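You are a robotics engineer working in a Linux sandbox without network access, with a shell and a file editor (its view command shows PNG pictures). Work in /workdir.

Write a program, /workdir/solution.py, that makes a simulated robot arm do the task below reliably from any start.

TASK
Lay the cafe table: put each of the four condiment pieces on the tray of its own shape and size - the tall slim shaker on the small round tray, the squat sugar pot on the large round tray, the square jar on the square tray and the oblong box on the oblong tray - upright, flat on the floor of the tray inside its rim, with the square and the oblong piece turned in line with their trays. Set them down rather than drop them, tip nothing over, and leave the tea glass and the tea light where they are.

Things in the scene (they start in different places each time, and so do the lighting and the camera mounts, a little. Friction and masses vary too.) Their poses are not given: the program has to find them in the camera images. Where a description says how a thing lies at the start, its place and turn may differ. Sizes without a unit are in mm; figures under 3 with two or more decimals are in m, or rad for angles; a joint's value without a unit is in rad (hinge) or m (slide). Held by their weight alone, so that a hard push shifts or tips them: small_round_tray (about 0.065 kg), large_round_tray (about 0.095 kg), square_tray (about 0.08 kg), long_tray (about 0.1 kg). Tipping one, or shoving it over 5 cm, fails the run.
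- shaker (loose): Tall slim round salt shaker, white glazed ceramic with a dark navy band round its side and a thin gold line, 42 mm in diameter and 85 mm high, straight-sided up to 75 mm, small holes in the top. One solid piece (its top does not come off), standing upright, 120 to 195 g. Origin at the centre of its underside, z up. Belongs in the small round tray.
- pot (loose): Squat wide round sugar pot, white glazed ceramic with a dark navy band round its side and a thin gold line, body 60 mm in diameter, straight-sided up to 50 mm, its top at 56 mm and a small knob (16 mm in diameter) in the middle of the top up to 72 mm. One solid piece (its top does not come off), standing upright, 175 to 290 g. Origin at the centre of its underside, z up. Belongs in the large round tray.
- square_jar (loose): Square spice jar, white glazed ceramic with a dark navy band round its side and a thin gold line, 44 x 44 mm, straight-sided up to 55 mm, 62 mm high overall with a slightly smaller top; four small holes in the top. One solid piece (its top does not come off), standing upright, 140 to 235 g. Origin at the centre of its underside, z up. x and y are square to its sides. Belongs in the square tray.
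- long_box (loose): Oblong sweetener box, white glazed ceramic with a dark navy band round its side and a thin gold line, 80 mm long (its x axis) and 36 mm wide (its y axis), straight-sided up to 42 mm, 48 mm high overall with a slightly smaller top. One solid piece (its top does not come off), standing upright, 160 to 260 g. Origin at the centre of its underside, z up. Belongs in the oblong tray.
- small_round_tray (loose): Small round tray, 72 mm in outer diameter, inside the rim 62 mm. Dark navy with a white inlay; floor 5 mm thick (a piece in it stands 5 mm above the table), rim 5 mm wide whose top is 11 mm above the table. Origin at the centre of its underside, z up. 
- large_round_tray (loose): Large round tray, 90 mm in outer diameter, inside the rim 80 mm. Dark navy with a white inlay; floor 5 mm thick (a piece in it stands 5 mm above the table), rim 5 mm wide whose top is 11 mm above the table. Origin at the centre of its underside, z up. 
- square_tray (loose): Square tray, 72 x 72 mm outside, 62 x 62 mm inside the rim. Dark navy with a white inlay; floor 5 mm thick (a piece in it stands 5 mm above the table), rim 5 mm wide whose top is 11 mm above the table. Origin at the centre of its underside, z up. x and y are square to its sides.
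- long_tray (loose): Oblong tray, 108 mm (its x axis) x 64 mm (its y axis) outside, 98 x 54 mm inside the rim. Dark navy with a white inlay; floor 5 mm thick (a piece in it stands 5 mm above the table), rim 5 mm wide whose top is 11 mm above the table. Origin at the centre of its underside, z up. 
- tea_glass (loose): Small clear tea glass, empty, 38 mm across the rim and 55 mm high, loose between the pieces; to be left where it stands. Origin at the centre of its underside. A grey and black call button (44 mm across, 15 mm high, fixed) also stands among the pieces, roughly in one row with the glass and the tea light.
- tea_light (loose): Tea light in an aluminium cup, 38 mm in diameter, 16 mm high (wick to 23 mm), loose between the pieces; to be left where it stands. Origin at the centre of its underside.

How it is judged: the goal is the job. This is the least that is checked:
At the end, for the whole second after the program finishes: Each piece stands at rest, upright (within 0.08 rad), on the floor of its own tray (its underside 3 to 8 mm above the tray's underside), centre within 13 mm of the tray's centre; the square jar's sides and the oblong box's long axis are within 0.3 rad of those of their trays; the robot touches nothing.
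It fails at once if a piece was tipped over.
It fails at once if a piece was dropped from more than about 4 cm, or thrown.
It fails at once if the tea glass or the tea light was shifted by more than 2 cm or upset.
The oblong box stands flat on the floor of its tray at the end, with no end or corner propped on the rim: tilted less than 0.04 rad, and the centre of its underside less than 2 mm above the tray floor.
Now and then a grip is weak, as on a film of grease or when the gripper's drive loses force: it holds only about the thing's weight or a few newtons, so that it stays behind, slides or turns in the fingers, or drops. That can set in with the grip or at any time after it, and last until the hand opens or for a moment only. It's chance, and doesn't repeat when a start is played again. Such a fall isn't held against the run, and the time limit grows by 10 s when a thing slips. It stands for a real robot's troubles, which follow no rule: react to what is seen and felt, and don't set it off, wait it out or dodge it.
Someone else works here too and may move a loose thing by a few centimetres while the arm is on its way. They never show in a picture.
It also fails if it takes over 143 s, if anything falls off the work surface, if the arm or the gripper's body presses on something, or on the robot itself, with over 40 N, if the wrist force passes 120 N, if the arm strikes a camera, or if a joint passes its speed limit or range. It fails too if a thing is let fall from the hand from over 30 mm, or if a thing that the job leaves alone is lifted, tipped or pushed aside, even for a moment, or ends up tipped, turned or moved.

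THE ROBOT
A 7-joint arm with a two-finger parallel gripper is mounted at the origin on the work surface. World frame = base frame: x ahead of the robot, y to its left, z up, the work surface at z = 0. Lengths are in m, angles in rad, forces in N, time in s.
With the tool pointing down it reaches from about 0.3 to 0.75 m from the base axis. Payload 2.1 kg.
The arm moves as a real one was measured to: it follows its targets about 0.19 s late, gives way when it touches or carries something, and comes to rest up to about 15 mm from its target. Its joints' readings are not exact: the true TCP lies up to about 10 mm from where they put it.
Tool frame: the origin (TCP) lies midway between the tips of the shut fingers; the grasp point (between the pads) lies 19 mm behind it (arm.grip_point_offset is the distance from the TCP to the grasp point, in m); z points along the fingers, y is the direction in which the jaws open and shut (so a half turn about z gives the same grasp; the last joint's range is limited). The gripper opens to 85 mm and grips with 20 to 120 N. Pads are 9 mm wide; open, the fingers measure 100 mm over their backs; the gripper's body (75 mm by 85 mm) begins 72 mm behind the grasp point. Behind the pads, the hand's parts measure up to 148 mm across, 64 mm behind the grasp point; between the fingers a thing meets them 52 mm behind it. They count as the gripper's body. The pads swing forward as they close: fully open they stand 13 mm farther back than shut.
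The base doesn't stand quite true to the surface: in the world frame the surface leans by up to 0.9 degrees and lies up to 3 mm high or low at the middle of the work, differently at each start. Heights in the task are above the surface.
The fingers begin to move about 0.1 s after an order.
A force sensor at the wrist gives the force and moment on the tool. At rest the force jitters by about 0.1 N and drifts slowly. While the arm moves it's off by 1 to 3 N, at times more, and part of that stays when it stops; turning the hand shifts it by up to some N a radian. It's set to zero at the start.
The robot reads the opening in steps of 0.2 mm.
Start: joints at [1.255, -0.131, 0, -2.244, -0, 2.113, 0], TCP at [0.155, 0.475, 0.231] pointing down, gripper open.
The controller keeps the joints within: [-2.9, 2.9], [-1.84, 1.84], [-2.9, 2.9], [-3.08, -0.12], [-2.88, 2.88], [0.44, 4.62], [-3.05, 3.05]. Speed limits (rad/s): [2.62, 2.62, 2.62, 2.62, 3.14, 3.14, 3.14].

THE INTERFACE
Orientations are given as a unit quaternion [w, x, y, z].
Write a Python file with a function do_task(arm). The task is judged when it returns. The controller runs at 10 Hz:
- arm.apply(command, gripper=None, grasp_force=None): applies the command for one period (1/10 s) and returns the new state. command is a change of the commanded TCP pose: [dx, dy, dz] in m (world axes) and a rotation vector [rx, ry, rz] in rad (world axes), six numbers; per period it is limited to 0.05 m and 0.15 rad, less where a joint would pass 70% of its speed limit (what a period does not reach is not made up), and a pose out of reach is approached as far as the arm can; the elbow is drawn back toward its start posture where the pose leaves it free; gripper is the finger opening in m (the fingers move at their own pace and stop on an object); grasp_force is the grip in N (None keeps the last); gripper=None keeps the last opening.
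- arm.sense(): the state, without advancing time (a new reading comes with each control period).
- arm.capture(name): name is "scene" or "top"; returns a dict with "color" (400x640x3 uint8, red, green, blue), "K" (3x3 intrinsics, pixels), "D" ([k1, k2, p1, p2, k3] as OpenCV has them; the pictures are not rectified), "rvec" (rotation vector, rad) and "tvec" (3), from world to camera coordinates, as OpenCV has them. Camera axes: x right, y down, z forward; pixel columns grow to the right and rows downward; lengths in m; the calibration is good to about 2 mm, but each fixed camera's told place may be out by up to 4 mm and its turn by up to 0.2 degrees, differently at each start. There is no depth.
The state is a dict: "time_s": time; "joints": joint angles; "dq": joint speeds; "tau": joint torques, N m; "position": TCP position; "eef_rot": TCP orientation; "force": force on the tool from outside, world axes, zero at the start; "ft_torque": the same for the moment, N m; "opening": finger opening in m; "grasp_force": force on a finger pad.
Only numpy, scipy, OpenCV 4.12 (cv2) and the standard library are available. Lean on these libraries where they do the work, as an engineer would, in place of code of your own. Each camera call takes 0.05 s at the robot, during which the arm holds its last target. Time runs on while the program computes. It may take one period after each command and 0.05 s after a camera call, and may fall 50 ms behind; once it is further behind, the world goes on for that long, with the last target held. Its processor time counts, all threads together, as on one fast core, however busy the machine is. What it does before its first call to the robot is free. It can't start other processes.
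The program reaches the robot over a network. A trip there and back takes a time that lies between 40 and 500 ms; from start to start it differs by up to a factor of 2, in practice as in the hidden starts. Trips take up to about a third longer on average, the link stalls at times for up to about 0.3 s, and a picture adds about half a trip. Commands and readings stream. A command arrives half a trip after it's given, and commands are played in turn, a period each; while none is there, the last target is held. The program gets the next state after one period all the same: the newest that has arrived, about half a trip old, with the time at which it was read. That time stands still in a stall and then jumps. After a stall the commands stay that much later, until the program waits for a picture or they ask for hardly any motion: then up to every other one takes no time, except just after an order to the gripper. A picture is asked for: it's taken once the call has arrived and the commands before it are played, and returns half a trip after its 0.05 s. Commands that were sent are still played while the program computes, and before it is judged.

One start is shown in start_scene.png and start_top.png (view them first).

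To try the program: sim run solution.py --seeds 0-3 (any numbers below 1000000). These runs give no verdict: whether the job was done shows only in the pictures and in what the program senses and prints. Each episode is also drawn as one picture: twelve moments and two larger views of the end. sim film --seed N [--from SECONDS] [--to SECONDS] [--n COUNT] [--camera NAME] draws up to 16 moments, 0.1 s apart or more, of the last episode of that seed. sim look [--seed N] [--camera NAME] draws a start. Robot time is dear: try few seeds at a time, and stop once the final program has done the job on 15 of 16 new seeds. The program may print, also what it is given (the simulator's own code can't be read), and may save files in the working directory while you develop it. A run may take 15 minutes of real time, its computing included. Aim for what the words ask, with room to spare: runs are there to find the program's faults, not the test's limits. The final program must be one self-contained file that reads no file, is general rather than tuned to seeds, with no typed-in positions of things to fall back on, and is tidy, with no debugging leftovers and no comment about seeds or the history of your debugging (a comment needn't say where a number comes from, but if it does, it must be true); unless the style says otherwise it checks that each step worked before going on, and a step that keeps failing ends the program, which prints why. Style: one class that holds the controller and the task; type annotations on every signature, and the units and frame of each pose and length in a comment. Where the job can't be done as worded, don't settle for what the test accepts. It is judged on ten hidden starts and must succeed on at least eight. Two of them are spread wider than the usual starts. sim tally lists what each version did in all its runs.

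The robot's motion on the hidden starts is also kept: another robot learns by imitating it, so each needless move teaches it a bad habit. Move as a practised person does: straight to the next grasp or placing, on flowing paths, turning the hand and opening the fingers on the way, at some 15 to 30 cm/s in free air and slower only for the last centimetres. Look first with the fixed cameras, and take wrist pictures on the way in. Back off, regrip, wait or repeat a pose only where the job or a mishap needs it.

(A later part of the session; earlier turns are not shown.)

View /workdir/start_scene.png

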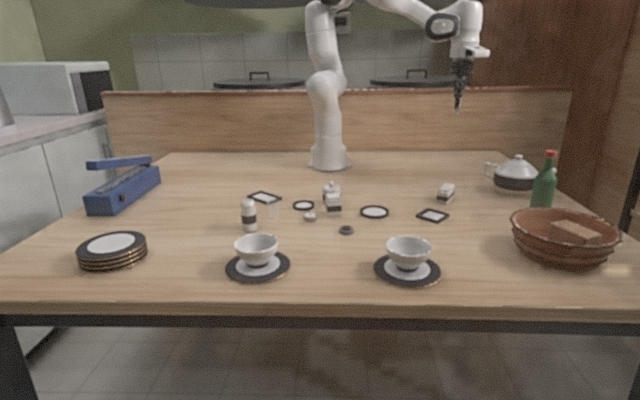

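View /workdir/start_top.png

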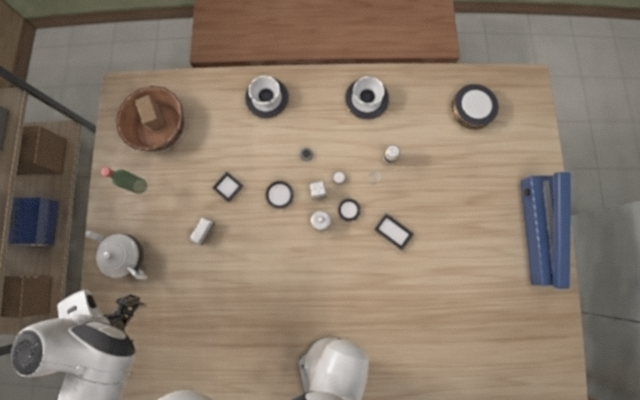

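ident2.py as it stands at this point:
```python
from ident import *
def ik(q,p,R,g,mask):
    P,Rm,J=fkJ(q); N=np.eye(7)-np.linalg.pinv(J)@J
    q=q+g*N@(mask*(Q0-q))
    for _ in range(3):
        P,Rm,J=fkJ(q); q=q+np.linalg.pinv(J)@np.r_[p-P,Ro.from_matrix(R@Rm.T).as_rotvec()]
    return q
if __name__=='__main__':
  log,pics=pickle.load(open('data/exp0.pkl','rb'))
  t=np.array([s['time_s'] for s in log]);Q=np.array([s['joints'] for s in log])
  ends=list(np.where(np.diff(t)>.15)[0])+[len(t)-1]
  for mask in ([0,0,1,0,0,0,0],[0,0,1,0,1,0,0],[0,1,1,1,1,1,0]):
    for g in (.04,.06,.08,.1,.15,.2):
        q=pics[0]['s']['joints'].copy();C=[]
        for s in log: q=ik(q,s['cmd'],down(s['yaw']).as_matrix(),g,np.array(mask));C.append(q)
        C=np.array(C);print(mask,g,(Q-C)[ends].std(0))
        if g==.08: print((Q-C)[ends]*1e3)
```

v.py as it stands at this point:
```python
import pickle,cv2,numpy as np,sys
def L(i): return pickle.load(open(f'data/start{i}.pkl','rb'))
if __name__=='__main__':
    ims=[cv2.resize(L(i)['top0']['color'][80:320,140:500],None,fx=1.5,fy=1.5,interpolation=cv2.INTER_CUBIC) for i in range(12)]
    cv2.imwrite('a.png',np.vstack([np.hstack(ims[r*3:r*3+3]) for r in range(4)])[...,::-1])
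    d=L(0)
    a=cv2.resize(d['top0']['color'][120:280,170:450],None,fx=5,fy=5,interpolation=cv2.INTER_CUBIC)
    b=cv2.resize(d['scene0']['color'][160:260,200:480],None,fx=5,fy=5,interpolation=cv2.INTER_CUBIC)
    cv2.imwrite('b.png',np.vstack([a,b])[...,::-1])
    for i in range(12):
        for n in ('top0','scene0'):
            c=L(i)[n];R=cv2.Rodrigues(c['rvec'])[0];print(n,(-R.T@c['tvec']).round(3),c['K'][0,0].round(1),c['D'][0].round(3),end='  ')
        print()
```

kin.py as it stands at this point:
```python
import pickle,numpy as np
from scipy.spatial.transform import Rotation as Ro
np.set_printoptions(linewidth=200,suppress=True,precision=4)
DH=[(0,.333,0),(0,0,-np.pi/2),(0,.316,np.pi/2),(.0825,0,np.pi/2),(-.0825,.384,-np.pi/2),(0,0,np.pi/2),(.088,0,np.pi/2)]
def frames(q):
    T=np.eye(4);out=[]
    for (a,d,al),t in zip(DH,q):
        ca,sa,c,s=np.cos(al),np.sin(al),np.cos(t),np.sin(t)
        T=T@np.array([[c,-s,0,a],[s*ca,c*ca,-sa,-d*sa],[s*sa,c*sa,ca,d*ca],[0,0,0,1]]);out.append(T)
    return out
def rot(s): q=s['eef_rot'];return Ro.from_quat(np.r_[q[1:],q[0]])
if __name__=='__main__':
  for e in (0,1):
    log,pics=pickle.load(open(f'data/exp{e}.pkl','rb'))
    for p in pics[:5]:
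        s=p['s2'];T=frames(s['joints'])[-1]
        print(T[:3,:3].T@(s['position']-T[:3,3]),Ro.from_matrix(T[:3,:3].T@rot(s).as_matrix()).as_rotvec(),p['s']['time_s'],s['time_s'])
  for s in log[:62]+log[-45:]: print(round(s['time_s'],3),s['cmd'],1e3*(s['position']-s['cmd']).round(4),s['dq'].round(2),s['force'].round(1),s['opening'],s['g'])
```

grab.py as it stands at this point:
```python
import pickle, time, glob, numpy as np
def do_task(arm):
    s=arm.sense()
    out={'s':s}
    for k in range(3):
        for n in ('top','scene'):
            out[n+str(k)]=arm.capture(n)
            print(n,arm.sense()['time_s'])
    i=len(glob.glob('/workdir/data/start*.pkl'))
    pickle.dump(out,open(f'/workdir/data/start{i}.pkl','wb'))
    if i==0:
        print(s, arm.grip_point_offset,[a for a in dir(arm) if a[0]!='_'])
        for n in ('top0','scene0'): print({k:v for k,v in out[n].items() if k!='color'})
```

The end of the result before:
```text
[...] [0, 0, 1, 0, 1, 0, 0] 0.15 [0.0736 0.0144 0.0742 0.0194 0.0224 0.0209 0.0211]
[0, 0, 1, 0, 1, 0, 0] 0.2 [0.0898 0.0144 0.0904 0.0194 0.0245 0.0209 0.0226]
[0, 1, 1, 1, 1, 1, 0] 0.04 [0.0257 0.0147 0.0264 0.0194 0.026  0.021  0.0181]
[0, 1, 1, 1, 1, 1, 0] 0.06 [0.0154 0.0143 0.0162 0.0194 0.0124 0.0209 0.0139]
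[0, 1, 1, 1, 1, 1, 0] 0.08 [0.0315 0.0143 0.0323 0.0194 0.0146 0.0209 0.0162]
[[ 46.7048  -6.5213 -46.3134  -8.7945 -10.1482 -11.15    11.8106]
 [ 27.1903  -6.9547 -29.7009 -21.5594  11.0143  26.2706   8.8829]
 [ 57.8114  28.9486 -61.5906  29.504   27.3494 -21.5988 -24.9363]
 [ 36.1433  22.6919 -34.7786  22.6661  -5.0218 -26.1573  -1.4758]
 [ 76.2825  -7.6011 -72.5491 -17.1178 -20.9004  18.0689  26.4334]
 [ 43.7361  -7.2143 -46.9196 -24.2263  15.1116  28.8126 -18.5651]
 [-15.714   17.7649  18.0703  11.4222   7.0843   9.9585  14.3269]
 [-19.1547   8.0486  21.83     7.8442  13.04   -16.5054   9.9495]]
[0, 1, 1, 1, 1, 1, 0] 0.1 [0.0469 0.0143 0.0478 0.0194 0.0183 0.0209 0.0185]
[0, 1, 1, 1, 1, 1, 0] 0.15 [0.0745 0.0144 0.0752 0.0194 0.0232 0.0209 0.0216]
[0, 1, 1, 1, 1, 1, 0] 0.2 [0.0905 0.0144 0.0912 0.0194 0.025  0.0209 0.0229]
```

```bash
cd /workdir; cat > ident3.py <<'E'
from ident2 import *
log,pics=pickle.load(open('data/exp0.pkl','rb'))
t=np.array([s['time_s'] for s in log]);Q=np.array([s['joints'] for s in log]);V=np.array([s['dq'] for s in log])
P=np.array([s['cmd'] for s in log]);Y=np.array([s['yaw'] for s in log])
ends=list(np.where(np.diff(t)>.15)[0])+[len(t)-1]
q=pics[0]['s']['joints'].copy();C=[]
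for s in log: q=ik(q,s['cmd'],down(s['yaw']).as_matrix(),.06,np.array([0,0,1,0,1,0,0]));C.append(q)
C=np.array(C)
Kq=np.diag([40,30,50,25,35,25,10.]);Kx=np.diag([400,400,400,15,15,15.])
def Jf(q,d):
    F=frames(q);T=F[-1];p=T[:3,3]+d*T[:3,2]
    return np.array([np.r_[np.cross(f[:3,2],p-f[:3,3]),f[:3,2]] for f in F]).T
for e in ends:
    J=Jf(Q[e],.107);print(((Kq+J.T@Kx@J)@(C[e]-Q[e])).round(2),np.sign(V[e-13:e-8].mean(0)),(C[e]-Q[e]).round(3))
# task-space regression: error = J * (a*dq + c*tanh)
E
python ident3.py
```

```text
[-0.37 -0.18  0.55  1.03  0.66  0.66 -0.23] [-1.  1. -1.  1.  1.  1. -1.] [-0.011  0.007  0.01   0.009  0.016  0.011 -0.016]
[-0.07 -0.28  0.22  1.09  0.05 -0.64 -0.4 ] [-1.  1.  1.  1. -1. -1. -1.] [-0.004  0.007  0.003  0.022  0.004 -0.026 -0.018]
[-0.31 -2.2  -0.1  -0.32 -0.14  0.7   0.22] [-1. -1. -1. -1.  1.  1.  1.] [-0.003 -0.027  0.003 -0.029 -0.006  0.021  0.011]
[-0.26 -1.46 -0.4  -0.39 -0.33  0.93  0.24] [-1. -1.  1. -1. -1.  1.  1.] [ 0.    -0.023 -0.003 -0.023 -0.01   0.026  0.013]
[-0.4  -0.04 -0.22  1.06  0.82 -0.37 -0.38] [-1.  1.  1.  1.  1.  1. -1.] [-0.004  0.008  0.     0.017  0.022 -0.018 -0.027]
[-0.44 -0.3  -0.69  1.22  0.67 -0.71  0.18] [ 1.  1.  1.  1.  1. -1.  1.] [ 0.002  0.009 -0.005  0.024  0.014 -0.03   0.001]
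[ 1.37 -1.25 -1.93 -0.31 -0.54 -0.41 -0.37] [ 1. -1.  1. -1.  1.  1. -1.] [ 0.035 -0.018 -0.038 -0.011 -0.009 -0.01  -0.013]
[ 0.92 -0.96 -1.44  0.34 -0.74  0.72 -0.35] [ 1.  1. -1. -1. -1.  1.  1.] [ 0.025 -0.008 -0.027 -0.008 -0.013  0.017 -0.01 ]
```

```bash
cd /workdir; cat > ident4.py <<'E'
from ident2 import *
def Jf(q,d):
    F=frames(q);T=F[-1];p=T[:3,3]+d*T[:3,2]
    return np.array([np.r_[np.cross(f[:3,2],p-f[:3,3]),f[:3,2]] for f in F]).T
MASS=[4.97,.65,3.23,3.59,1.23,1.67,.74+1.0]
COM=[(0,0,-.05),(0,-.03,0),(.03,.04,-.07),(-.05,.1,.03),(-.01,.04,-.04),(.06,-.01,-.01),(0,0,.13)]
def Mass(q):
    F=frames(q);M=np.zeros((7,7))
    for i in range(7):
        c=F[i][:3,3]+F[i][:3,:3]@COM[i]
        Jv=np.array([np.cross(F[j][:3,2],c-F[j][:3,3])*(j<=i) for j in range(7)]).T
        Jw=np.array([F[j][:3,2]*(j<=i) for j in range(7)]).T
        M+=MASS[i]*Jv.T@Jv+MASS[i]*.004*Jw.T@Jw
    return M
Kq=np.array([40,30,50,25,35,25,10.]);Dq=np.array([4,6,5,5,3,2,1.])
def prep(e):
    log,pics=pickle.load(open(f'data/exp{e}.pkl','rb'))
    t=np.array([s['time_s'] for s in log]);Q=np.array([s['joints'] for s in log])
    q=pics[0]['s']['joints'].copy();C=[]
    for s in log: q=ik(q,s['cmd'],down(s['yaw']).as_matrix(),.057,np.array([0,0,1,0,1,0,0]));C.append(q)
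    return t,Q,np.array(C),np.array([Jf(q,.107) for q in Q]),np.array([Jf(q,.2984) for q in Q]),np.array([Mass(q) for q in Q])
def sim(X,D):
    t,Q,C,Jl,Jt,M=D;n=len(X);q=np.tile(Q[0],(n,1));v=np.zeros((n,7));out=[q.copy()];dt=.01
    f=X[:,:7];b=X[:,7:14];kx=np.repeat(X[:,14:16],3,1)*[100,100,100,10,10,10];dx=np.repeat(X[:,16:18],3,1)*[10,10,10,1,1,1];delay=X[:,18];arm=X[:,19];vis=X[:,20:27]
    tt=np.c_[t-.0999,t].ravel();CC=np.stack([np.r_[C[:1],C[:-1]],C],1).reshape(-1,7)
    for i in range(1,len(t)):
        K=np.diag(Kq)+np.einsum('ai,na,aj->nij',Jl[i],kx,Jl[i]);Dm=np.einsum('ai,na,aj->nij',Jl[i],dx,Jl[i])+np.eye(7)*(Dq+vis)[:,None]
        Mi=M[i]+np.eye(7)*arm[:,None,None];m=max(1,int(round((t[i]-t[i-1])/dt)))
        for k in range(m):
            T=t[i-1]+(k+1)*dt-delay
            qd=np.stack([np.interp(T,tt,CC[:,j]) for j in range(7)],1)
            tau=np.einsum('nij,nj->ni',K,qd-q)-b;vn=v
            for _ in range(3):
                A=Mi/dt+Dm+np.eye(7)*(f/np.sqrt(vn**2+.003**2))[:,None]
                vn=np.linalg.solve(A,(np.einsum('nij,nj->ni',Mi,v)/dt+tau)[...,None])[...,0]
            v=vn;q=q+v*dt
        out.append(q.copy())
    E=np.einsum('taj,tnj->nta',Jt,np.array(out)-Q[:,None])
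    return E*[1e3,1e3,1e3,200,200,200]
if __name__=='__main__':
    D=prep(0)
    x0=np.r_[.5,.9,.5,.7,.6,.7,.3, 0,-.9,0,.4,0,0,0, 4,1.5,3.7,2,.1,.15,np.zeros(7)]
    fun=lambda x:np.r_[sim(x[None],D).ravel(),(x-x0)*2]
    def jac(x):
        E=sim(np.r_[x[None],x+np.eye(len(x))*1e-3],D).reshape(len(x)+1,-1);return np.r_[((E[1:]-E[0])/1e-3).T,2*np.eye(len(x))]
    r=least_squares(fun,x0,jac,max_nfev=15,loss='soft_l1')
    print(r.x[:7],r.x[7:14],r.x[14:20],r.x[20:],sep='\n');print(sim(r.x[None],D)[0].std(0),sim(x0[None],D)[0].std(0));np.save('dyn.npy',r.x)
E
time python ident4.py
```

```text
[0.7733 1.137  0.9054 0.8801 0.9829 0.8774 0.3631]
[ 0.038  -0.8824 -0.4554  0.2551  0.1177 -0.0215 -0.0803]
[3.7654 1.4084 3.413  1.8641 0.1759 0.0437]
[ 1.1405  0.2381  1.2908  0.2688 -0.268  -0.395   0.1908]
[0.7692 0.6116 0.6221 0.4204 0.4712 0.4361] [7.528  6.8771 2.8812 1.1497 1.0406 8.1644]
/workdir/ident4.py:34: RuntimeWarning: overflow encountered in square
  A=Mi/dt+Dm+np.eye(7)*(f/np.sqrt(vn**2+.003**2))[:,None]
scipy/optimize/_lsq/least_squares.py:235: RuntimeWarning: overflow encountered in square
  z = (f / f_scale) ** 2
/workdir/ident4.py:35: RuntimeWarning: overflow encountered in divide
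  vn=np.linalg.solve(A,(np.einsum('nij,nj->ni',Mi,v)/dt+tau)[...,None])[...,0]

real	0m7.463s
user	0m11.376s
sys	0m0.071s
```

```bash
cd /workdir; cat > f.py <<'E'
from v import *
def feats(c):
    im=c['color'].astype(np.float32)+1
    g=np.array([[x,y,0] for x in np.linspace(.3,.75,15) for y in np.linspace(-.4,.4,25)])
    uv=cv2.projectPoints(g,c['rvec'],c['tvec'],c['K'],c['D'])[0].reshape(-1,2).astype(int)
    wood=np.median(im[uv[:,1],uv[:,0]],0); n=im/wood
    lum=n.mean(2); blue=n[...,2]-n[...,0]
    m=((np.abs(cv2.GaussianBlur(blue,(0,0),1)/lum)<.07)&(lum>.5)).astype(np.float32); m=cv2.erode(m,np.ones((3,3)))
    bg=(cv2.GaussianBlur(n*m[...,None],(0,0),9)+1e-3)/(cv2.GaussianBlur(m,(0,0),9)[...,None]+1e-3)
    n=n/bg; return n.mean(2),n[...,2]-n[...,0],n
if __name__=='__main__':
  for cam,sl,o in (('top0',np.s_[120:270,180:480],'a'),('scene0',np.s_[165:255,180:480],'b')):
    rows=[]
    for i in (0,2,3,5,8,11):
        l,b,n=feats(L(i)[cam]);rows.append(np.hstack([l[sl]*160,b[sl]*500+60]))
    cv2.imwrite(o+'.png',cv2.resize(np.clip(np.vstack(rows),0,255).astype(np.uint8),None,fx=2.5 if o=='b' else 2,fy=2.5 if o=='b' else 2,interpolation=cv2.INTER_CUBIC))
  d=L(0);print([np.std(d[n+'0']['color'].astype(float)-d[n+'1']['color'],(0,1))/1.41 for n in('top','scene')],[d['top%d'%k]['color'].mean() for k in range(3)])
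E
python f.py
```

View /workdir/a.png

View /workdir/b.png

```text
[array([1.46264346, 1.46614564, 1.46423289]), array([3.48795092, 3.49502178, 3.49399099])] [np.float64(124.9288515625), np.float64(124.92604817708333), np.float64(124.92633854166667)]
```

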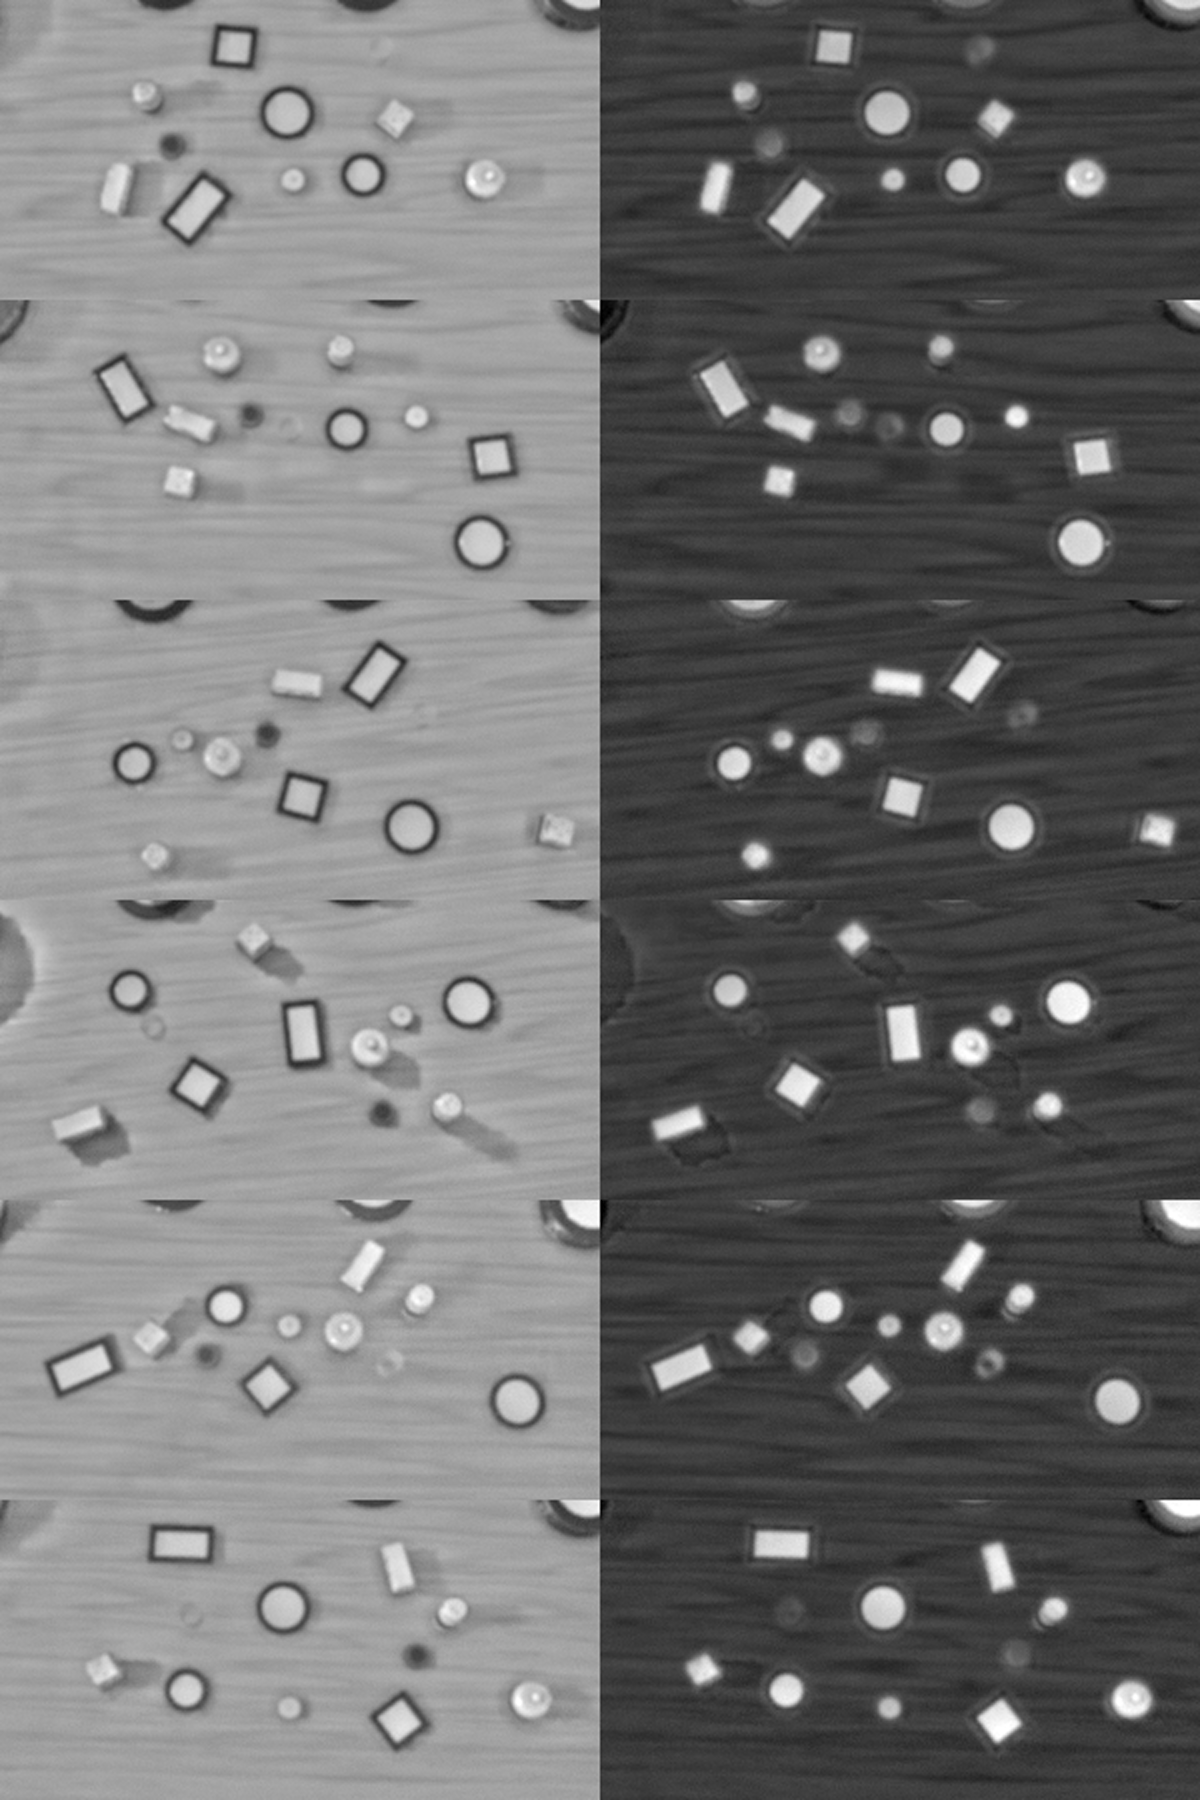

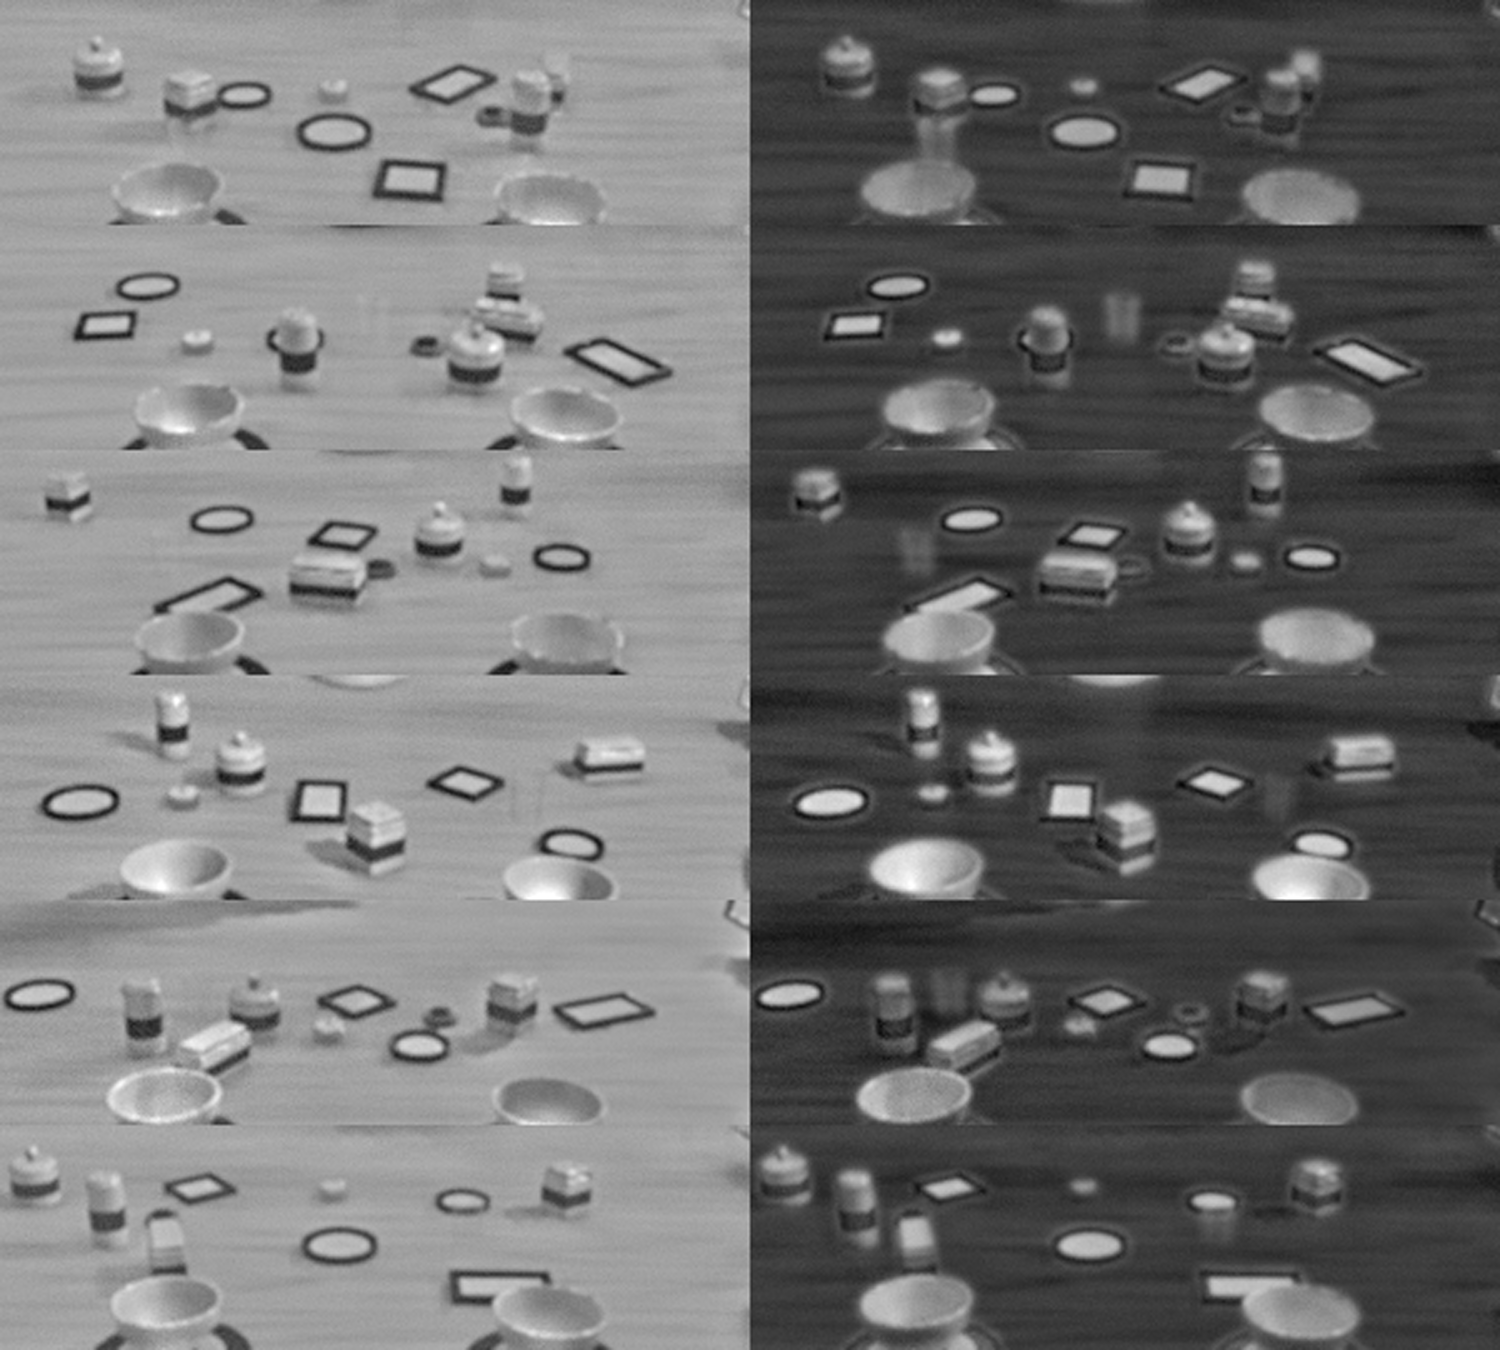

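```bash
cd /workdir; cat > part1.py <<'E'
"""Lay the cafe table: set each of four condiment pieces down on its own tray.

Things are found by fitting drawings of their known shapes to the two fixed cameras' pictures.
The same pictures show the hand and the round cap on the wrist, from which a Kalman filter
learns, during the job, the errors of the joints, the cameras and the lean of the table.

Units are m, rad, N and s; "px" marks pixels. Frames:
  world  the robot's base frame
  table  z = 0 on the work surface, x and y as the top camera sees the world's
  tool   origin at the TCP, z along the fingers, y along the jaws' travel
A "pose" is [x, y, z, yaw] in the table frame (m, rad): of the centre of a thing's underside,
or of the TCP with the hand pointing down. A "frame" is a 4x4 transform (m).
"""
from __future__ import annotations

from collections.abc import Callable, Iterable, Sequence
from functools import lru_cache
from itertools import permutations
from types import SimpleNamespace as Record
from typing import Any

import cv2
import numpy as np
from scipy.optimize import least_squares
from scipy.spatial.transform import Rotation

Array = np.ndarray
Face = tuple[Array, tuple[int, int, int]]  # points of a convex solid (m) or polygon (px), paint
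Body = list[Face]  # faces in drawing order
Box = tuple[int, int, int, int]  # left, top, right, bottom (px)

cv2.setNumThreads(1)

# ---------------------------------------------------------------- the things

# Paints: how much of a pixel is white top, white side and dark.
TOP, SIDE, DARK = (255, 0, 0), (0, 255, 0), (0, 0, 255)
GREY, CLEAR = (0, 50, 160), (0, 60, 0)

# Sizes in m in the thing's own frame. period: the turn (rad) that leaves it alike, 0 if round;
# wall: height of the straight side; band: heights of the dark band; lid: height and inset of
# the top; tips: height of the fingertips when it is gripped.
SHAPES = {
    "long_tray": Record(size=(0.108, 0.064), height=0.011, period=np.pi),
    "large_round_tray": Record(size=(0.090, 0.090), height=0.011, period=0.0),
    "square_tray": Record(size=(0.072, 0.072), height=0.011, period=np.pi / 2),
    "small_round_tray": Record(size=(0.072, 0.072), height=0.011, period=0.0),
    "long_box": Record(size=(0.080, 0.036), height=0.048, period=np.pi, wall=0.042,
                       band=(0.011, 0.023), lid=(0.048, 0.003), tips=0.015, weight=2.1),
    "pot": Record(size=(0.060, 0.060), height=0.072, period=0.0, wall=0.050,
                  band=(0.013, 0.028), lid=(0.056, 0.006), tips=0.020, weight=2.3),
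    "square_jar": Record(size=(0.044, 0.044), height=0.062, period=np.pi / 2, wall=0.055,
                         band=(0.014, 0.030), lid=(0.062, 0.003), tips=0.021, weight=1.8),
    "shaker": Record(size=(0.042, 0.042), height=0.085, period=0.0, wall=0.075,
                     band=(0.019, 0.041), lid=(0.085, 0.006), tips=0.037, weight=1.5),
    "tea_light": Record(size=(0.038, 0.038), height=0.023, period=0.0),
    "button": Record(size=(0.044, 0.044), height=0.015, period=0.0),
    "tea_glass": Record(size=(0.038, 0.038), height=0.055, period=0.0),
}
TRAY_OF = {"shaker": "small_round_tray", "pot": "large_round_tray",
           "square_jar": "square_tray", "long_box": "long_tray"}
TRAYS = tuple(TRAY_OF.values())
LOOK_ALIKES = ("square_jar", "shaker", "tea_light")  # much the same from above
TRAY_FLOOR, TRAY_RIM, INLAY_INSET = 0.005, 0.005, 0.008  # m
WORK_AREA = np.array([[0.25, -0.47], [0.79, 0.47]])  # corners of what is searched, table frame, m
CROCKERY_HEIGHT = 0.07  # m, of the cups that stand between the scene camera and the work

# ---------------------------------------------------------------- the robot

# Modified Denavit-Hartenberg rows: a (m), d (m), alpha (rad).
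LINKS = ((0, 0.333, 0), (0, 0, -np.pi / 2), (0, 0.316, np.pi / 2), (0.0825, 0, np.pi / 2),
         (-0.0825, 0.384, -np.pi / 2), (0, 0, np.pi / 2), (0.088, 0, np.pi / 2))
FLANGE, TOOL_LENGTH = 0.107, 0.2984  # m along the last joint's axis
MAX_OPENING = 0.085  # m
CAP_RADIUS, CAP_CENTRE = 0.032, np.array([0.088, 0.080, 0.0])  # m, in the frame of link 6
HAND = np.array([37.5, 91, 25, 28, 19, 12, 66, 18, -4, 52, 14, -105, -22, 104, 23, 5, 4.5, 6, 13, 19, 12, 3.5, 125.])

# ---------------------------------------------------------------- calibration

# Unknown errors: the table's height (m) and lean (rad); shift (m) and turn (rad) of each
# camera; offsets of the joint readings (rad). The values are their standard deviations.
TABLE, TOP_CAMERA, SCENE_CAMERA, JOINTS = slice(0, 3), slice(3, 9), slice(9, 15), slice(15, 22)
ERROR_SPREAD = np.r_[0.004, 0.008, 0.008, ([0.0025] * 3 + [0.002] * 3) * 2, [0.004] * 7]

# ---------------------------------------------------------------- pictures

# A picture is reduced to two features per pixel, brightness and blueness, both relative to the
# bare wood. COLOURS holds the usual features of each paint, NOISE their scatter.
COLOURS = {"top": np.array([[1.30, 0.34], [0.95, 0.15], [0.25, 0.07]]),
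           "scene": np.array([[1.25, 0.30], [0.98, 0.14], [0.30, 0.06]])}
WOOD, NOISE = np.array([1.0, 0.0]), np.array([0.14, 0.05])
BLUR = {"top": 0.75, "scene": 0.75}  # px
SUPERSAMPLING = 4


def rigid(shift: Sequence[float], turn: Sequence[float] = (0.0, 0.0, 0.0)) -> Array:
    """The frame of a shift (m) and a rotation vector (rad)."""
    frame = np.eye(4)
    frame[:3, :3] = cv2.Rodrigues(np.array(turn, float))[0]
    frame[:3, 3] = shift
    return frame


def upright(pose: Array) -> Array:
    """The frame of a thing that stands at a pose."""
    return rigid(pose[:3], (0, 0, pose[3]))


def downward(pose: Array) -> Array:
    """The tool frame of the hand pointing down at a pose."""
    return upright(pose) @ np.diag([1.0, -1.0, -1.0, 1.0])


def pose_of(frame: Array) -> Array:
    """The pose of a frame, with the heading of its x axis as the yaw."""
    return np.r_[frame[:3, 3], np.arctan2(frame[1, 0], frame[0, 0])]


def transform(frame: Array, points: Array) -> Array:
    """Points (m) given in a frame, in that frame's parent."""
    return points @ frame[:3, :3].T + frame[:3, 3]


def twist(start: Array, end: Array) -> Array:
    """The shift (m) and rotation vector (rad), in the parent's axes, between two frames."""
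    turn = Rotation.from_matrix(end[:3, :3] @ start[:3, :3].T).as_rotvec()
    return np.r_[end[:3, 3] - start[:3, 3], turn]


def displaced(frame: Array, motion: Array) -> Array:
    """A frame moved by a twist."""
    result = rigid(frame[:3, 3] + motion[:3], motion[3:])
    result[:3, :3] = result[:3, :3] @ frame[:3, :3]
    return result


def wrap(angle: float, period: float) -> float:
    """The smallest turn (rad) equal to an angle under a symmetry; none for a round thing."""
    return (angle + period / 2) % period - period / 2 if period else 0.0


def slopes(function: Callable[[Array], Array], at: Array, steps: Array) -> Array:
    """A Jacobian by central differences with steps wide enough to span a drawing's pixels."""
    return np.column_stack([(function(at + step) - function(at - step)) / (2 * step.sum())
                            for step in np.diag(steps)])


def link_frames(joints: Array) -> list[Array]:
    """The world frames of the seven links and of the tool at these joint angles (rad)."""
    frame, frames = np.eye(4), []
    for (a, d, alpha), c, s in zip(LINKS, np.cos(joints), np.sin(joints)):
        ca, sa = np.cos(alpha), np.sin(alpha)
        frame = frame @ np.array([[c, -s, 0, a], [s * ca, c * ca, -sa, -d * sa],
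                                  [s * sa, c * sa, ca, d * ca], [0, 0, 0, 1]])
        frames.append(frame)
    return frames + [frame @ rigid((0, 0, TOOL_LENGTH))]


def arm_jacobian(frames: list[Array], reach: float = TOOL_LENGTH) -> Array:
    """World twist per joint angle of the point `reach` (m) along the last joint's axis."""
    links = np.array(frames[:7])
    point = links[6, :3, 3] + reach * links[6, :3, 2]
    return np.c_[np.cross(links[:, :3, 2], point - links[:, :3, 3]), links[:, :3, 2]].T


def outline(size: Sequence[float], period: float, z: float, inset: float = 0.0) -> Array:
    """A round or rectangular outline at height z, in the thing's frame (m)."""
    angles = np.arange(16) * np.pi / 8
    unit = (np.array([[1, 1], [-1, 1], [-1, -1], [1, -1]]) if period
            else 1.01 * np.c_[np.cos(angles), np.sin(angles)])
    return np.c_[unit * (np.array(size) / 2 - inset), np.full(len(unit), z)]


@lru_cache(maxsize=None)
def thing_model(name: str) -> Body:
    """How a thing looks, in its own frame (m)."""
    shape = SHAPES[name]

    def rings(*levels: tuple[float, float]) -> Array:
        """Outlines at these heights and insets (m)."""
        return np.vstack([outline(shape.size, shape.period, *level) for level in levels])

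    if name in TRAYS:
        return [(rings((0, 0), (shape.height, 0)), DARK), (rings((TRAY_FLOOR, INLAY_INSET)), TOP)]
    if name == "tea_light":
        return [(rings((0, 0), (0.016, 0)), SIDE), (rings((0.016, 0.002)), TOP)]
    if name == "button":
        return [(rings((0, 0), (0.010, 0)), GREY), (rings((0.010, 0.010), (0.015, 0.010)), DARK)]
    if name == "tea_glass":
        return [(rings((0, 0.003), (shape.height, 0)), CLEAR)]
    low, high = shape.band
    body = [(rings((0, 0), (low, 0)), SIDE), (rings((low, 0), (high, 0)), DARK),
            (rings((high, 0), (shape.wall, 0)), SIDE), (rings((shape.wall, 0.001), shape.lid), TOP)]
    if name == "pot":
        body.append((rings((shape.lid[0], 0.023), (shape.height, 0.023)), TOP))
    return body


def tip_setback(opening: float) -> float:
    """How far (m) behind the TCP the fingertips stand at an opening (m)."""
    return 0.013 * (max(opening, 0.0) / MAX_OPENING) ** 2.3


def hand_model(opening: float) -> list[Body]:
    """How the gripper looks at an opening (m): its trunk and two fingers, tool frame (m)."""
    (rb, palm, pw, pw2, pd, by, bz, ey, ez, dy0, dy1, dz0, dz1, az, fz, ro, ri, fd, od, idp, ay, rf, neck) = HAND

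    def bar(start: Sequence[float], end: Sequence[float], radius: float, depth: float) -> Array:
        """A bar between two (y, z) points, `depth` to either side in x; given in mm, made in m."""
        return np.array([[x, y + dy, z + dz] for y, z in (start, end) for x in (-depth, depth)
                         for dy, dz in ((radius, 0), (-radius, 0), (0, radius), (0, -radius))]) / 1e3

    half, back, share = 500 * opening, 1e3 * tip_setback(opening), opening / MAX_OPENING
    knuckle = np.array([half + by, -bz - back])
    heel, elbow = knuckle + (ey, ez), (dy0 + dy1 * share, dz0 + dz1 * share)
    finger = [(bar((half + 2.5, -50 - back), (half + 2.5, -2 - back), 2.5, 4.5), SIDE),
              (bar((half + by - 2, -bz - back), (half + by - 4, -fz - back), rf, fd), DARK),
              (bar(knuckle, heel, ro, od), DARK), (bar(heel, elbow, ro, od), DARK),
              (bar(elbow, (30, -neck + 3), ro, od), DARK), (bar((ay, -az), knuckle, ri, idp), DARK)]
    barrel = np.vstack([outline((2e-3 * rb,) * 2, 0, z) for z in (-0.165, -1e-3 * neck)])
    palm_ = np.array([[x * pd, y * w, z] for x in (-1, 1) for y in (-1, 1) for w, z in ((pw, -palm), (pw2 + 10, -neck))]) / 1e3
    return [[(barrel, DARK), (palm_, DARK)], finger,
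            [(points * (1, -1, 1), paint) for points, paint in finger]]


def placed(frame: Array, body: Body) -> Body:
    """A body given in a frame, in that frame's parent."""
    return [(transform(frame, points), paint) for points, paint in body]


def project(view: Record, points: Array) -> Array:
    """Where points of the table frame (m) appear in a view (px)."""
    in_camera = transform(view.frame, np.atleast_2d(points))
    return cv2.projectPoints(in_camera, np.zeros(3), np.zeros(3), view.K, view.D)[0][:, 0]


def back_project(view: Record, pixels: Array, z: float) -> Array:
    """The points at height z (table frame, m) that appear at these pixels."""
    rays = cv2.undistortPoints(np.array(pixels, float).reshape(-1, 1, 2), view.K, view.D)[:, 0]
    camera = np.linalg.inv(view.frame)
    rays = np.c_[rays, np.ones(len(rays))] @ camera[:3, :3].T
    return camera[:3, 3] + rays * (z - camera[2, 3]) / rays[:, 2:]


def flatten(view: Record, body: Body) -> tuple[float, Body]:
    """A body's distance from the camera (m), by which it is stacked, and its polygons (px)."""
    points = np.vstack([points for points, _ in body])
    pixels = project(view, points).astype(np.float32)
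    parts = np.split(pixels, np.cumsum([len(points) for points, _ in body])[:-1])
    polygons = [(cv2.convexHull(part)[:, 0], paint) for part, (_, paint) in zip(parts, body)]
    distance = np.linalg.norm(transform(view.frame, points.mean(axis=0)))
    if len(body) == 2 and body[0][1] == DARK and body[1][1] == TOP:
        # A tray lies under everything else, and its near rim hides a strip of the inlay.
        rim_top = parts[0][len(parts[0]) // 2:]
        centre = rim_top.mean(axis=0)
        window = cv2.convexHull(centre + 0.87 * (rim_top - centre))
        inlay = cv2.intersectConvexConvex(polygons[1][0], window)[1]
        return distance + 1.0, [polygons[0], (inlay[:, 0], TOP)]
    return distance, polygons


def bounds(view: Record, pixels: Array, margin: float) -> Box:
    """The box round some pixels, with a margin (px), cut to the picture."""
    limit = np.array(view.seen.shape[::-1])
    low = np.clip(pixels.min(axis=0) - margin, 0, limit - 2).astype(int)
    high = np.clip(pixels.max(axis=0) + margin + 1, low + 2, limit).astype(int)
    return low[0], low[1], high[0], high[1]


def extent(flats: Iterable[tuple[float, Body]]) -> Array:
    """All corners (px) of some flattened bodies."""
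    return np.vstack([polygon for _, polygons in flats for polygon, _ in polygons])


def crop(image: Array, box: Box) -> Array:
    """The part of an image inside a box."""
    return image[box[1]:box[3], box[0]:box[2]]


def draw(view: Record, box: Box, flats: Iterable[tuple[float, Body]]) -> Array:
    """The share of each paint in each pixel of a box, blurred as the camera blurs."""
    width, height = box[2] - box[0], box[3] - box[1]
    canvas = np.zeros((height * SUPERSAMPLING, width * SUPERSAMPLING, 3), np.uint8)
    for _, polygons in sorted(flats, key=lambda flat: -flat[0]):
        for polygon, paint in polygons:
            fine = (polygon - box[:2] + 0.5) * SUPERSAMPLING - 0.5
            cv2.fillConvexPoly(canvas, np.rint(16 * fine).astype(np.int32), paint, shift=4)
    shares = cv2.resize(canvas, (width, height), interpolation=cv2.INTER_AREA)
    return cv2.GaussianBlur(shares.astype(np.float32) / 255, (0, 0), BLUR[view.name])


def overlapping(box: Box, flats: Iterable[tuple[float, Body]]) -> list[tuple[float, Body]]:
    """Those flattened bodies that reach into a box."""
    return [flat for flat in flats if (extent([flat]).max(axis=0) > box[:2]).all()
            and (extent([flat]).min(axis=0) < box[2:]).all()]


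def expected(view: Record, box: Box, shares: Array) -> Array:
    """The features that a drawing gives over the empty scene, in the paints' usual colours."""
    bare = 1 - shares.sum(axis=2, keepdims=True)
    return bare * crop(view.background, box) + shares @ COLOURS[view.name]


def misfit(view: Record, box: Box, shares: Array) -> Array:
    """Picture less drawing, in units of the noise, with the colours adapted to the light."""
    seen = crop(view.seen, box).reshape(-1, 1)
    residual = seen * (crop(view.features, box) - expected(view, box, shares)).reshape(-1, 2)
    shares = shares.reshape(-1, 3)
    basis = seen * np.c_[shares, 1 - shares.sum(axis=1)]
    adaption = np.linalg.solve(basis.T @ basis + 15 * np.eye(4), basis.T @ residual)
    return ((residual - basis @ adaption) / NOISE).ravel()


def fit(view: Record, build: Callable[[Array], list[Body]], others: list[Body], start: Array,
        steps: Array, spread: Array) -> tuple[Array, Array]:
    """The parameters at which `build` (table frame) best explains a view, and their covariance.

    `steps` each move the drawing by about half a pixel; `spread` is how well `start` is known.
    """
    box = bounds(view, extent(flatten(view, body) for body in build(start)), 5)
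    fixed = overlapping(box, [flatten(view, body) for body in others])

    def residual(change: Array) -> Array:
        flats = [flatten(view, body) for body in build(start + change * steps)]
        return np.r_[misfit(view, box, draw(view, box, fixed + flats)), change * steps / spread]

    ones = np.ones(len(start))
    result = least_squares(residual, 0 * ones, lambda change: slopes(residual, change, ones),
                           loss="soft_l1", max_nfev=7, ftol=3e-3, x_scale=2.0)
    # Neighbouring pixels err together, so about four of them count as one.
    covariance = 4 * np.linalg.inv(result.jac.T @ result.jac) * np.outer(steps, steps)
    return start + result.x * steps, covariance


def agreement(view: Record, bodies: list[Body], others: list[Body]) -> tuple[float, float]:
    """Whether bodies (table frame) are there, from 1 (yes) to -1 (no); and the share in sight."""
    flats = [flatten(view, body) for body in bodies]
    box = bounds(view, extent(flats), 3)
    fixed = overlapping(box, [flatten(view, body) for body in others])
    present, absent, alone, empty = (expected(view, box, draw(view, box, group)) / NOISE
                                     for group in (fixed + flats, fixed, flats, []))
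    picture, seen = crop(view.features, box) / NOISE, crop(view.seen, box)[..., None]
    gain = np.sum(seen * ((picture - absent) ** 2 - (picture - present) ** 2))
    energy = np.sum(seen * (present - absent) ** 2) + 1e-6
    return gain / energy, energy / (np.sum((alone - empty) ** 2) + 1e-6)


def match_scores(view: Record, variants: list[list[Body]], others: list[Body], anchor: Array,
                 places: Array) -> Array:
    """How much better a view is explained by each variant, moved from `anchor` to each place.

    The anchor and the places are points in the table frame (m).
    """
    flats = [[flatten(view, body) for body in bodies] for bodies in variants]
    corners, origin = extent(sum(flats, [])), project(view, anchor)[0]
    stencil = (*np.floor(corners.min(axis=0) - 2).astype(int), *np.ceil(corners.max(axis=0) + 3).astype(int))
    pixels = project(view, places)
    box = bounds(view, pixels, np.abs(corners - origin).max() + 5)
    fixed = overlapping(box, [flatten(view, body) for body in others])
    in_front = draw(view, box, [flat for flat in fixed if flat[0] < flats[0][0][0]])
    seen = crop(view.seen, box) * np.clip(1 - in_front.sum(axis=2), 0, 1)
    behind = expected(view, box, draw(view, box, fixed))
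    unexplained = (seen[..., None] * (crop(view.features, box) - behind) / NOISE).astype(np.float32)
    corner = (pixels - origin + stencil[:2] - box[:2]).astype(np.float32)
    scores = []
    for variant in flats:
        template = (draw(view, stencil, variant) @ (COLOURS[view.name] - WOOD) / NOISE).astype(np.float32)
        score = (2 * cv2.matchTemplate(unexplained, template, cv2.TM_CCORR)
                 - cv2.matchTemplate(seen, np.sum(template ** 2, axis=2), cv2.TM_CCORR))
        scores.append(cv2.remap(score, corner[None], None, cv2.INTER_LINEAR)[0])
    return np.array(scores)


def grid(low: Array, high: Array, pitch: float) -> Array:
    """Points on the table (m) that fill a rectangle."""
    return np.mgrid[low[0]:high[0]:pitch, low[1]:high[1]:pitch, 0:1].reshape(3, -1).T


def wood_colour(view: Record, colour: Array) -> Array:
    """The colour that bare wood has, or would have, at each pixel of a picture."""
    columns, rows = project(view, grid(*WORK_AREA, 0.03)).astype(int).T
    typical = np.median(colour[rows.clip(0, len(colour) - 1), columns.clip(0, colour.shape[1] - 1)], axis=0)
    brightness, blueness = cv2.split(features(cv2.GaussianBlur(colour, (0, 0), 1), typical))
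    is_wood = (np.abs(blueness) < 0.07 * brightness) & (brightness > 0.5)
    weight = cv2.erode(is_wood.astype(np.float32), np.ones((3, 3)))
    total = cv2.GaussianBlur(colour * weight[..., None], (0, 0), 10) + 1e-3 * typical
    return total / (cv2.GaussianBlur(weight, (0, 0), 10)[..., None] + 1e-3)


def features(colour: Array, wood: Array) -> Array:
    """Brightness and blueness of each pixel, relative to the wood."""
    return cv2.transform((colour / wood).astype(np.float32), np.array([[1 / 3] * 3, [-1, 0, 1]]))
E
cat > t1.py <<'E'
from part1 import *
import pickle,time
np.set_printoptions(linewidth=200,suppress=True,precision=4)
def mk(c,name,ref=None):
    v=Record(name=name,K=c['K'],D=c['D'],frame=rigid(c['tvec'],c['rvec']),seen=np.ones((400,640),np.float32))
    col=c['color'].astype(np.float32); v.wood=wood_colour(v,col) if ref is None else ref.wood
    v.features=features(col,v.wood); v.background=np.zeros_like(v.features)+WOOD if ref is None else ref.features; return v
def survey(v):
    poses={};pl=grid(*WORK_AREA,.004);c=np.r_[WORK_AREA.mean(0),0]
    for n,s in SHAPES.items():
        oth=[placed(upright(p),thing_model(k)) for k,p in poses.items()]
        yaws=np.arange(0,s.period or .1,np.pi/12)
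        sc=match_scores(v,[[placed(upright(np.r_[c,y]),thing_model(n))] for y in yaws],oth,c+[0,0,s.height*.8],pl+[0,0,s.height*.8])
        for k,p in poses.items(): sc[:,np.linalg.norm(pl-p[:3],axis=1)<.045]=-1e9
        i,j=np.unravel_index(sc.argmax(),sc.shape)
        x,C=fit(v,lambda x:[placed(upright(np.r_[x[:2],0,x[2]]),thing_model(n))],oth,np.r_[pl[j,:2],yaws[i]],np.array([.0015,.0015,.06]),np.array([.02,.02,.5 if s.period else 1e-3]))
        poses[n]=np.r_[x[:2],0,x[2]]
    return poses
if __name__=='__main__':
    rows=[]
    for i in range(12):
        d=pickle.load(open(f'data/start{i}.pkl','rb'));t=time.process_time();v=mk(d['top0'],'top');t1=time.process_time();P=survey(v)
        B={k:placed(upright(p),thing_model(k)) for k,p in P.items()}
        print(i,round(t1-t,2),round(time.process_time()-t1,2),np.round([agreement(v,[B[k]],[b for n,b in B.items() if n!=k])[0] for k in B],2))
        im=cv2.resize(d['top0']['color'][90:290,150:490],None,fx=1.6,fy=1.6)
        for k,p in P.items(): cv2.putText(im,k[:2]+k[-3:],tuple(((project(v,p[:3])[0]-(150,90))*1.6).astype(int)),0,.45,(255,0,0))
        rows.append(im)
    cv2.imwrite('a.png',np.vstack([np.hstack(rows[r*3:r*3+3]) for r in range(4)])[...,::-1])
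E
OPENBLAS_NUM_THREADS=1 python t1.py
```

```text
0 0.04 0.82 [0.66 0.49 0.32 0.58 1.25 0.44 0.69 0.7  0.54 0.74 9.37]
1 0.04 0.73 [ 0.64  0.75  0.58  0.54  1.42  0.44  0.61  0.51  0.72  1.13 11.69]
2 0.03 0.76 [ 0.6   0.69  0.68  0.56  1.38  0.39  0.69  0.73  1.04  0.78 13.6 ]
3 0.03 0.79 [0.83 0.68 0.65 0.66 1.51 0.72 0.87 0.85 0.95 0.72 9.39]
4 0.03 0.81 [ 0.53  0.65  0.65  0.71  1.35  0.44  0.68  0.63  0.86  0.82 13.21]
5 0.03 0.78 [ 0.86  0.94  0.81  0.73  1.65  0.43  0.6   0.79  1.15  1.1  14.97]
6 0.03 0.81 [ 0.76  0.74  0.75  0.59  1.36  0.3   0.69  0.76  0.85  0.78 14.1 ]
7 0.03 0.78 [ 0.96  0.99  0.97  0.88  1.23  1.66  0.97  1.05  1.46  0.8  15.92]
8 0.03 0.75 [ 0.67  0.58  0.59  0.75  1.53  0.71  0.98  0.87  1.23  0.39 15.06]
9 0.04 0.79 [ 0.76  0.72  0.78  0.61  1.1   1.47  0.82  0.95  0.83  0.96 13.36]
10 0.03 0.71 [ 0.71  0.9   0.71  0.56  1.75  0.6   0.76  0.95  0.96  0.86 13.49]
11 0.03 0.75 [ 0.66  0.62  0.88  0.71  1.47  0.58  0.93  0.84  1.04  0.7  13.51]
```

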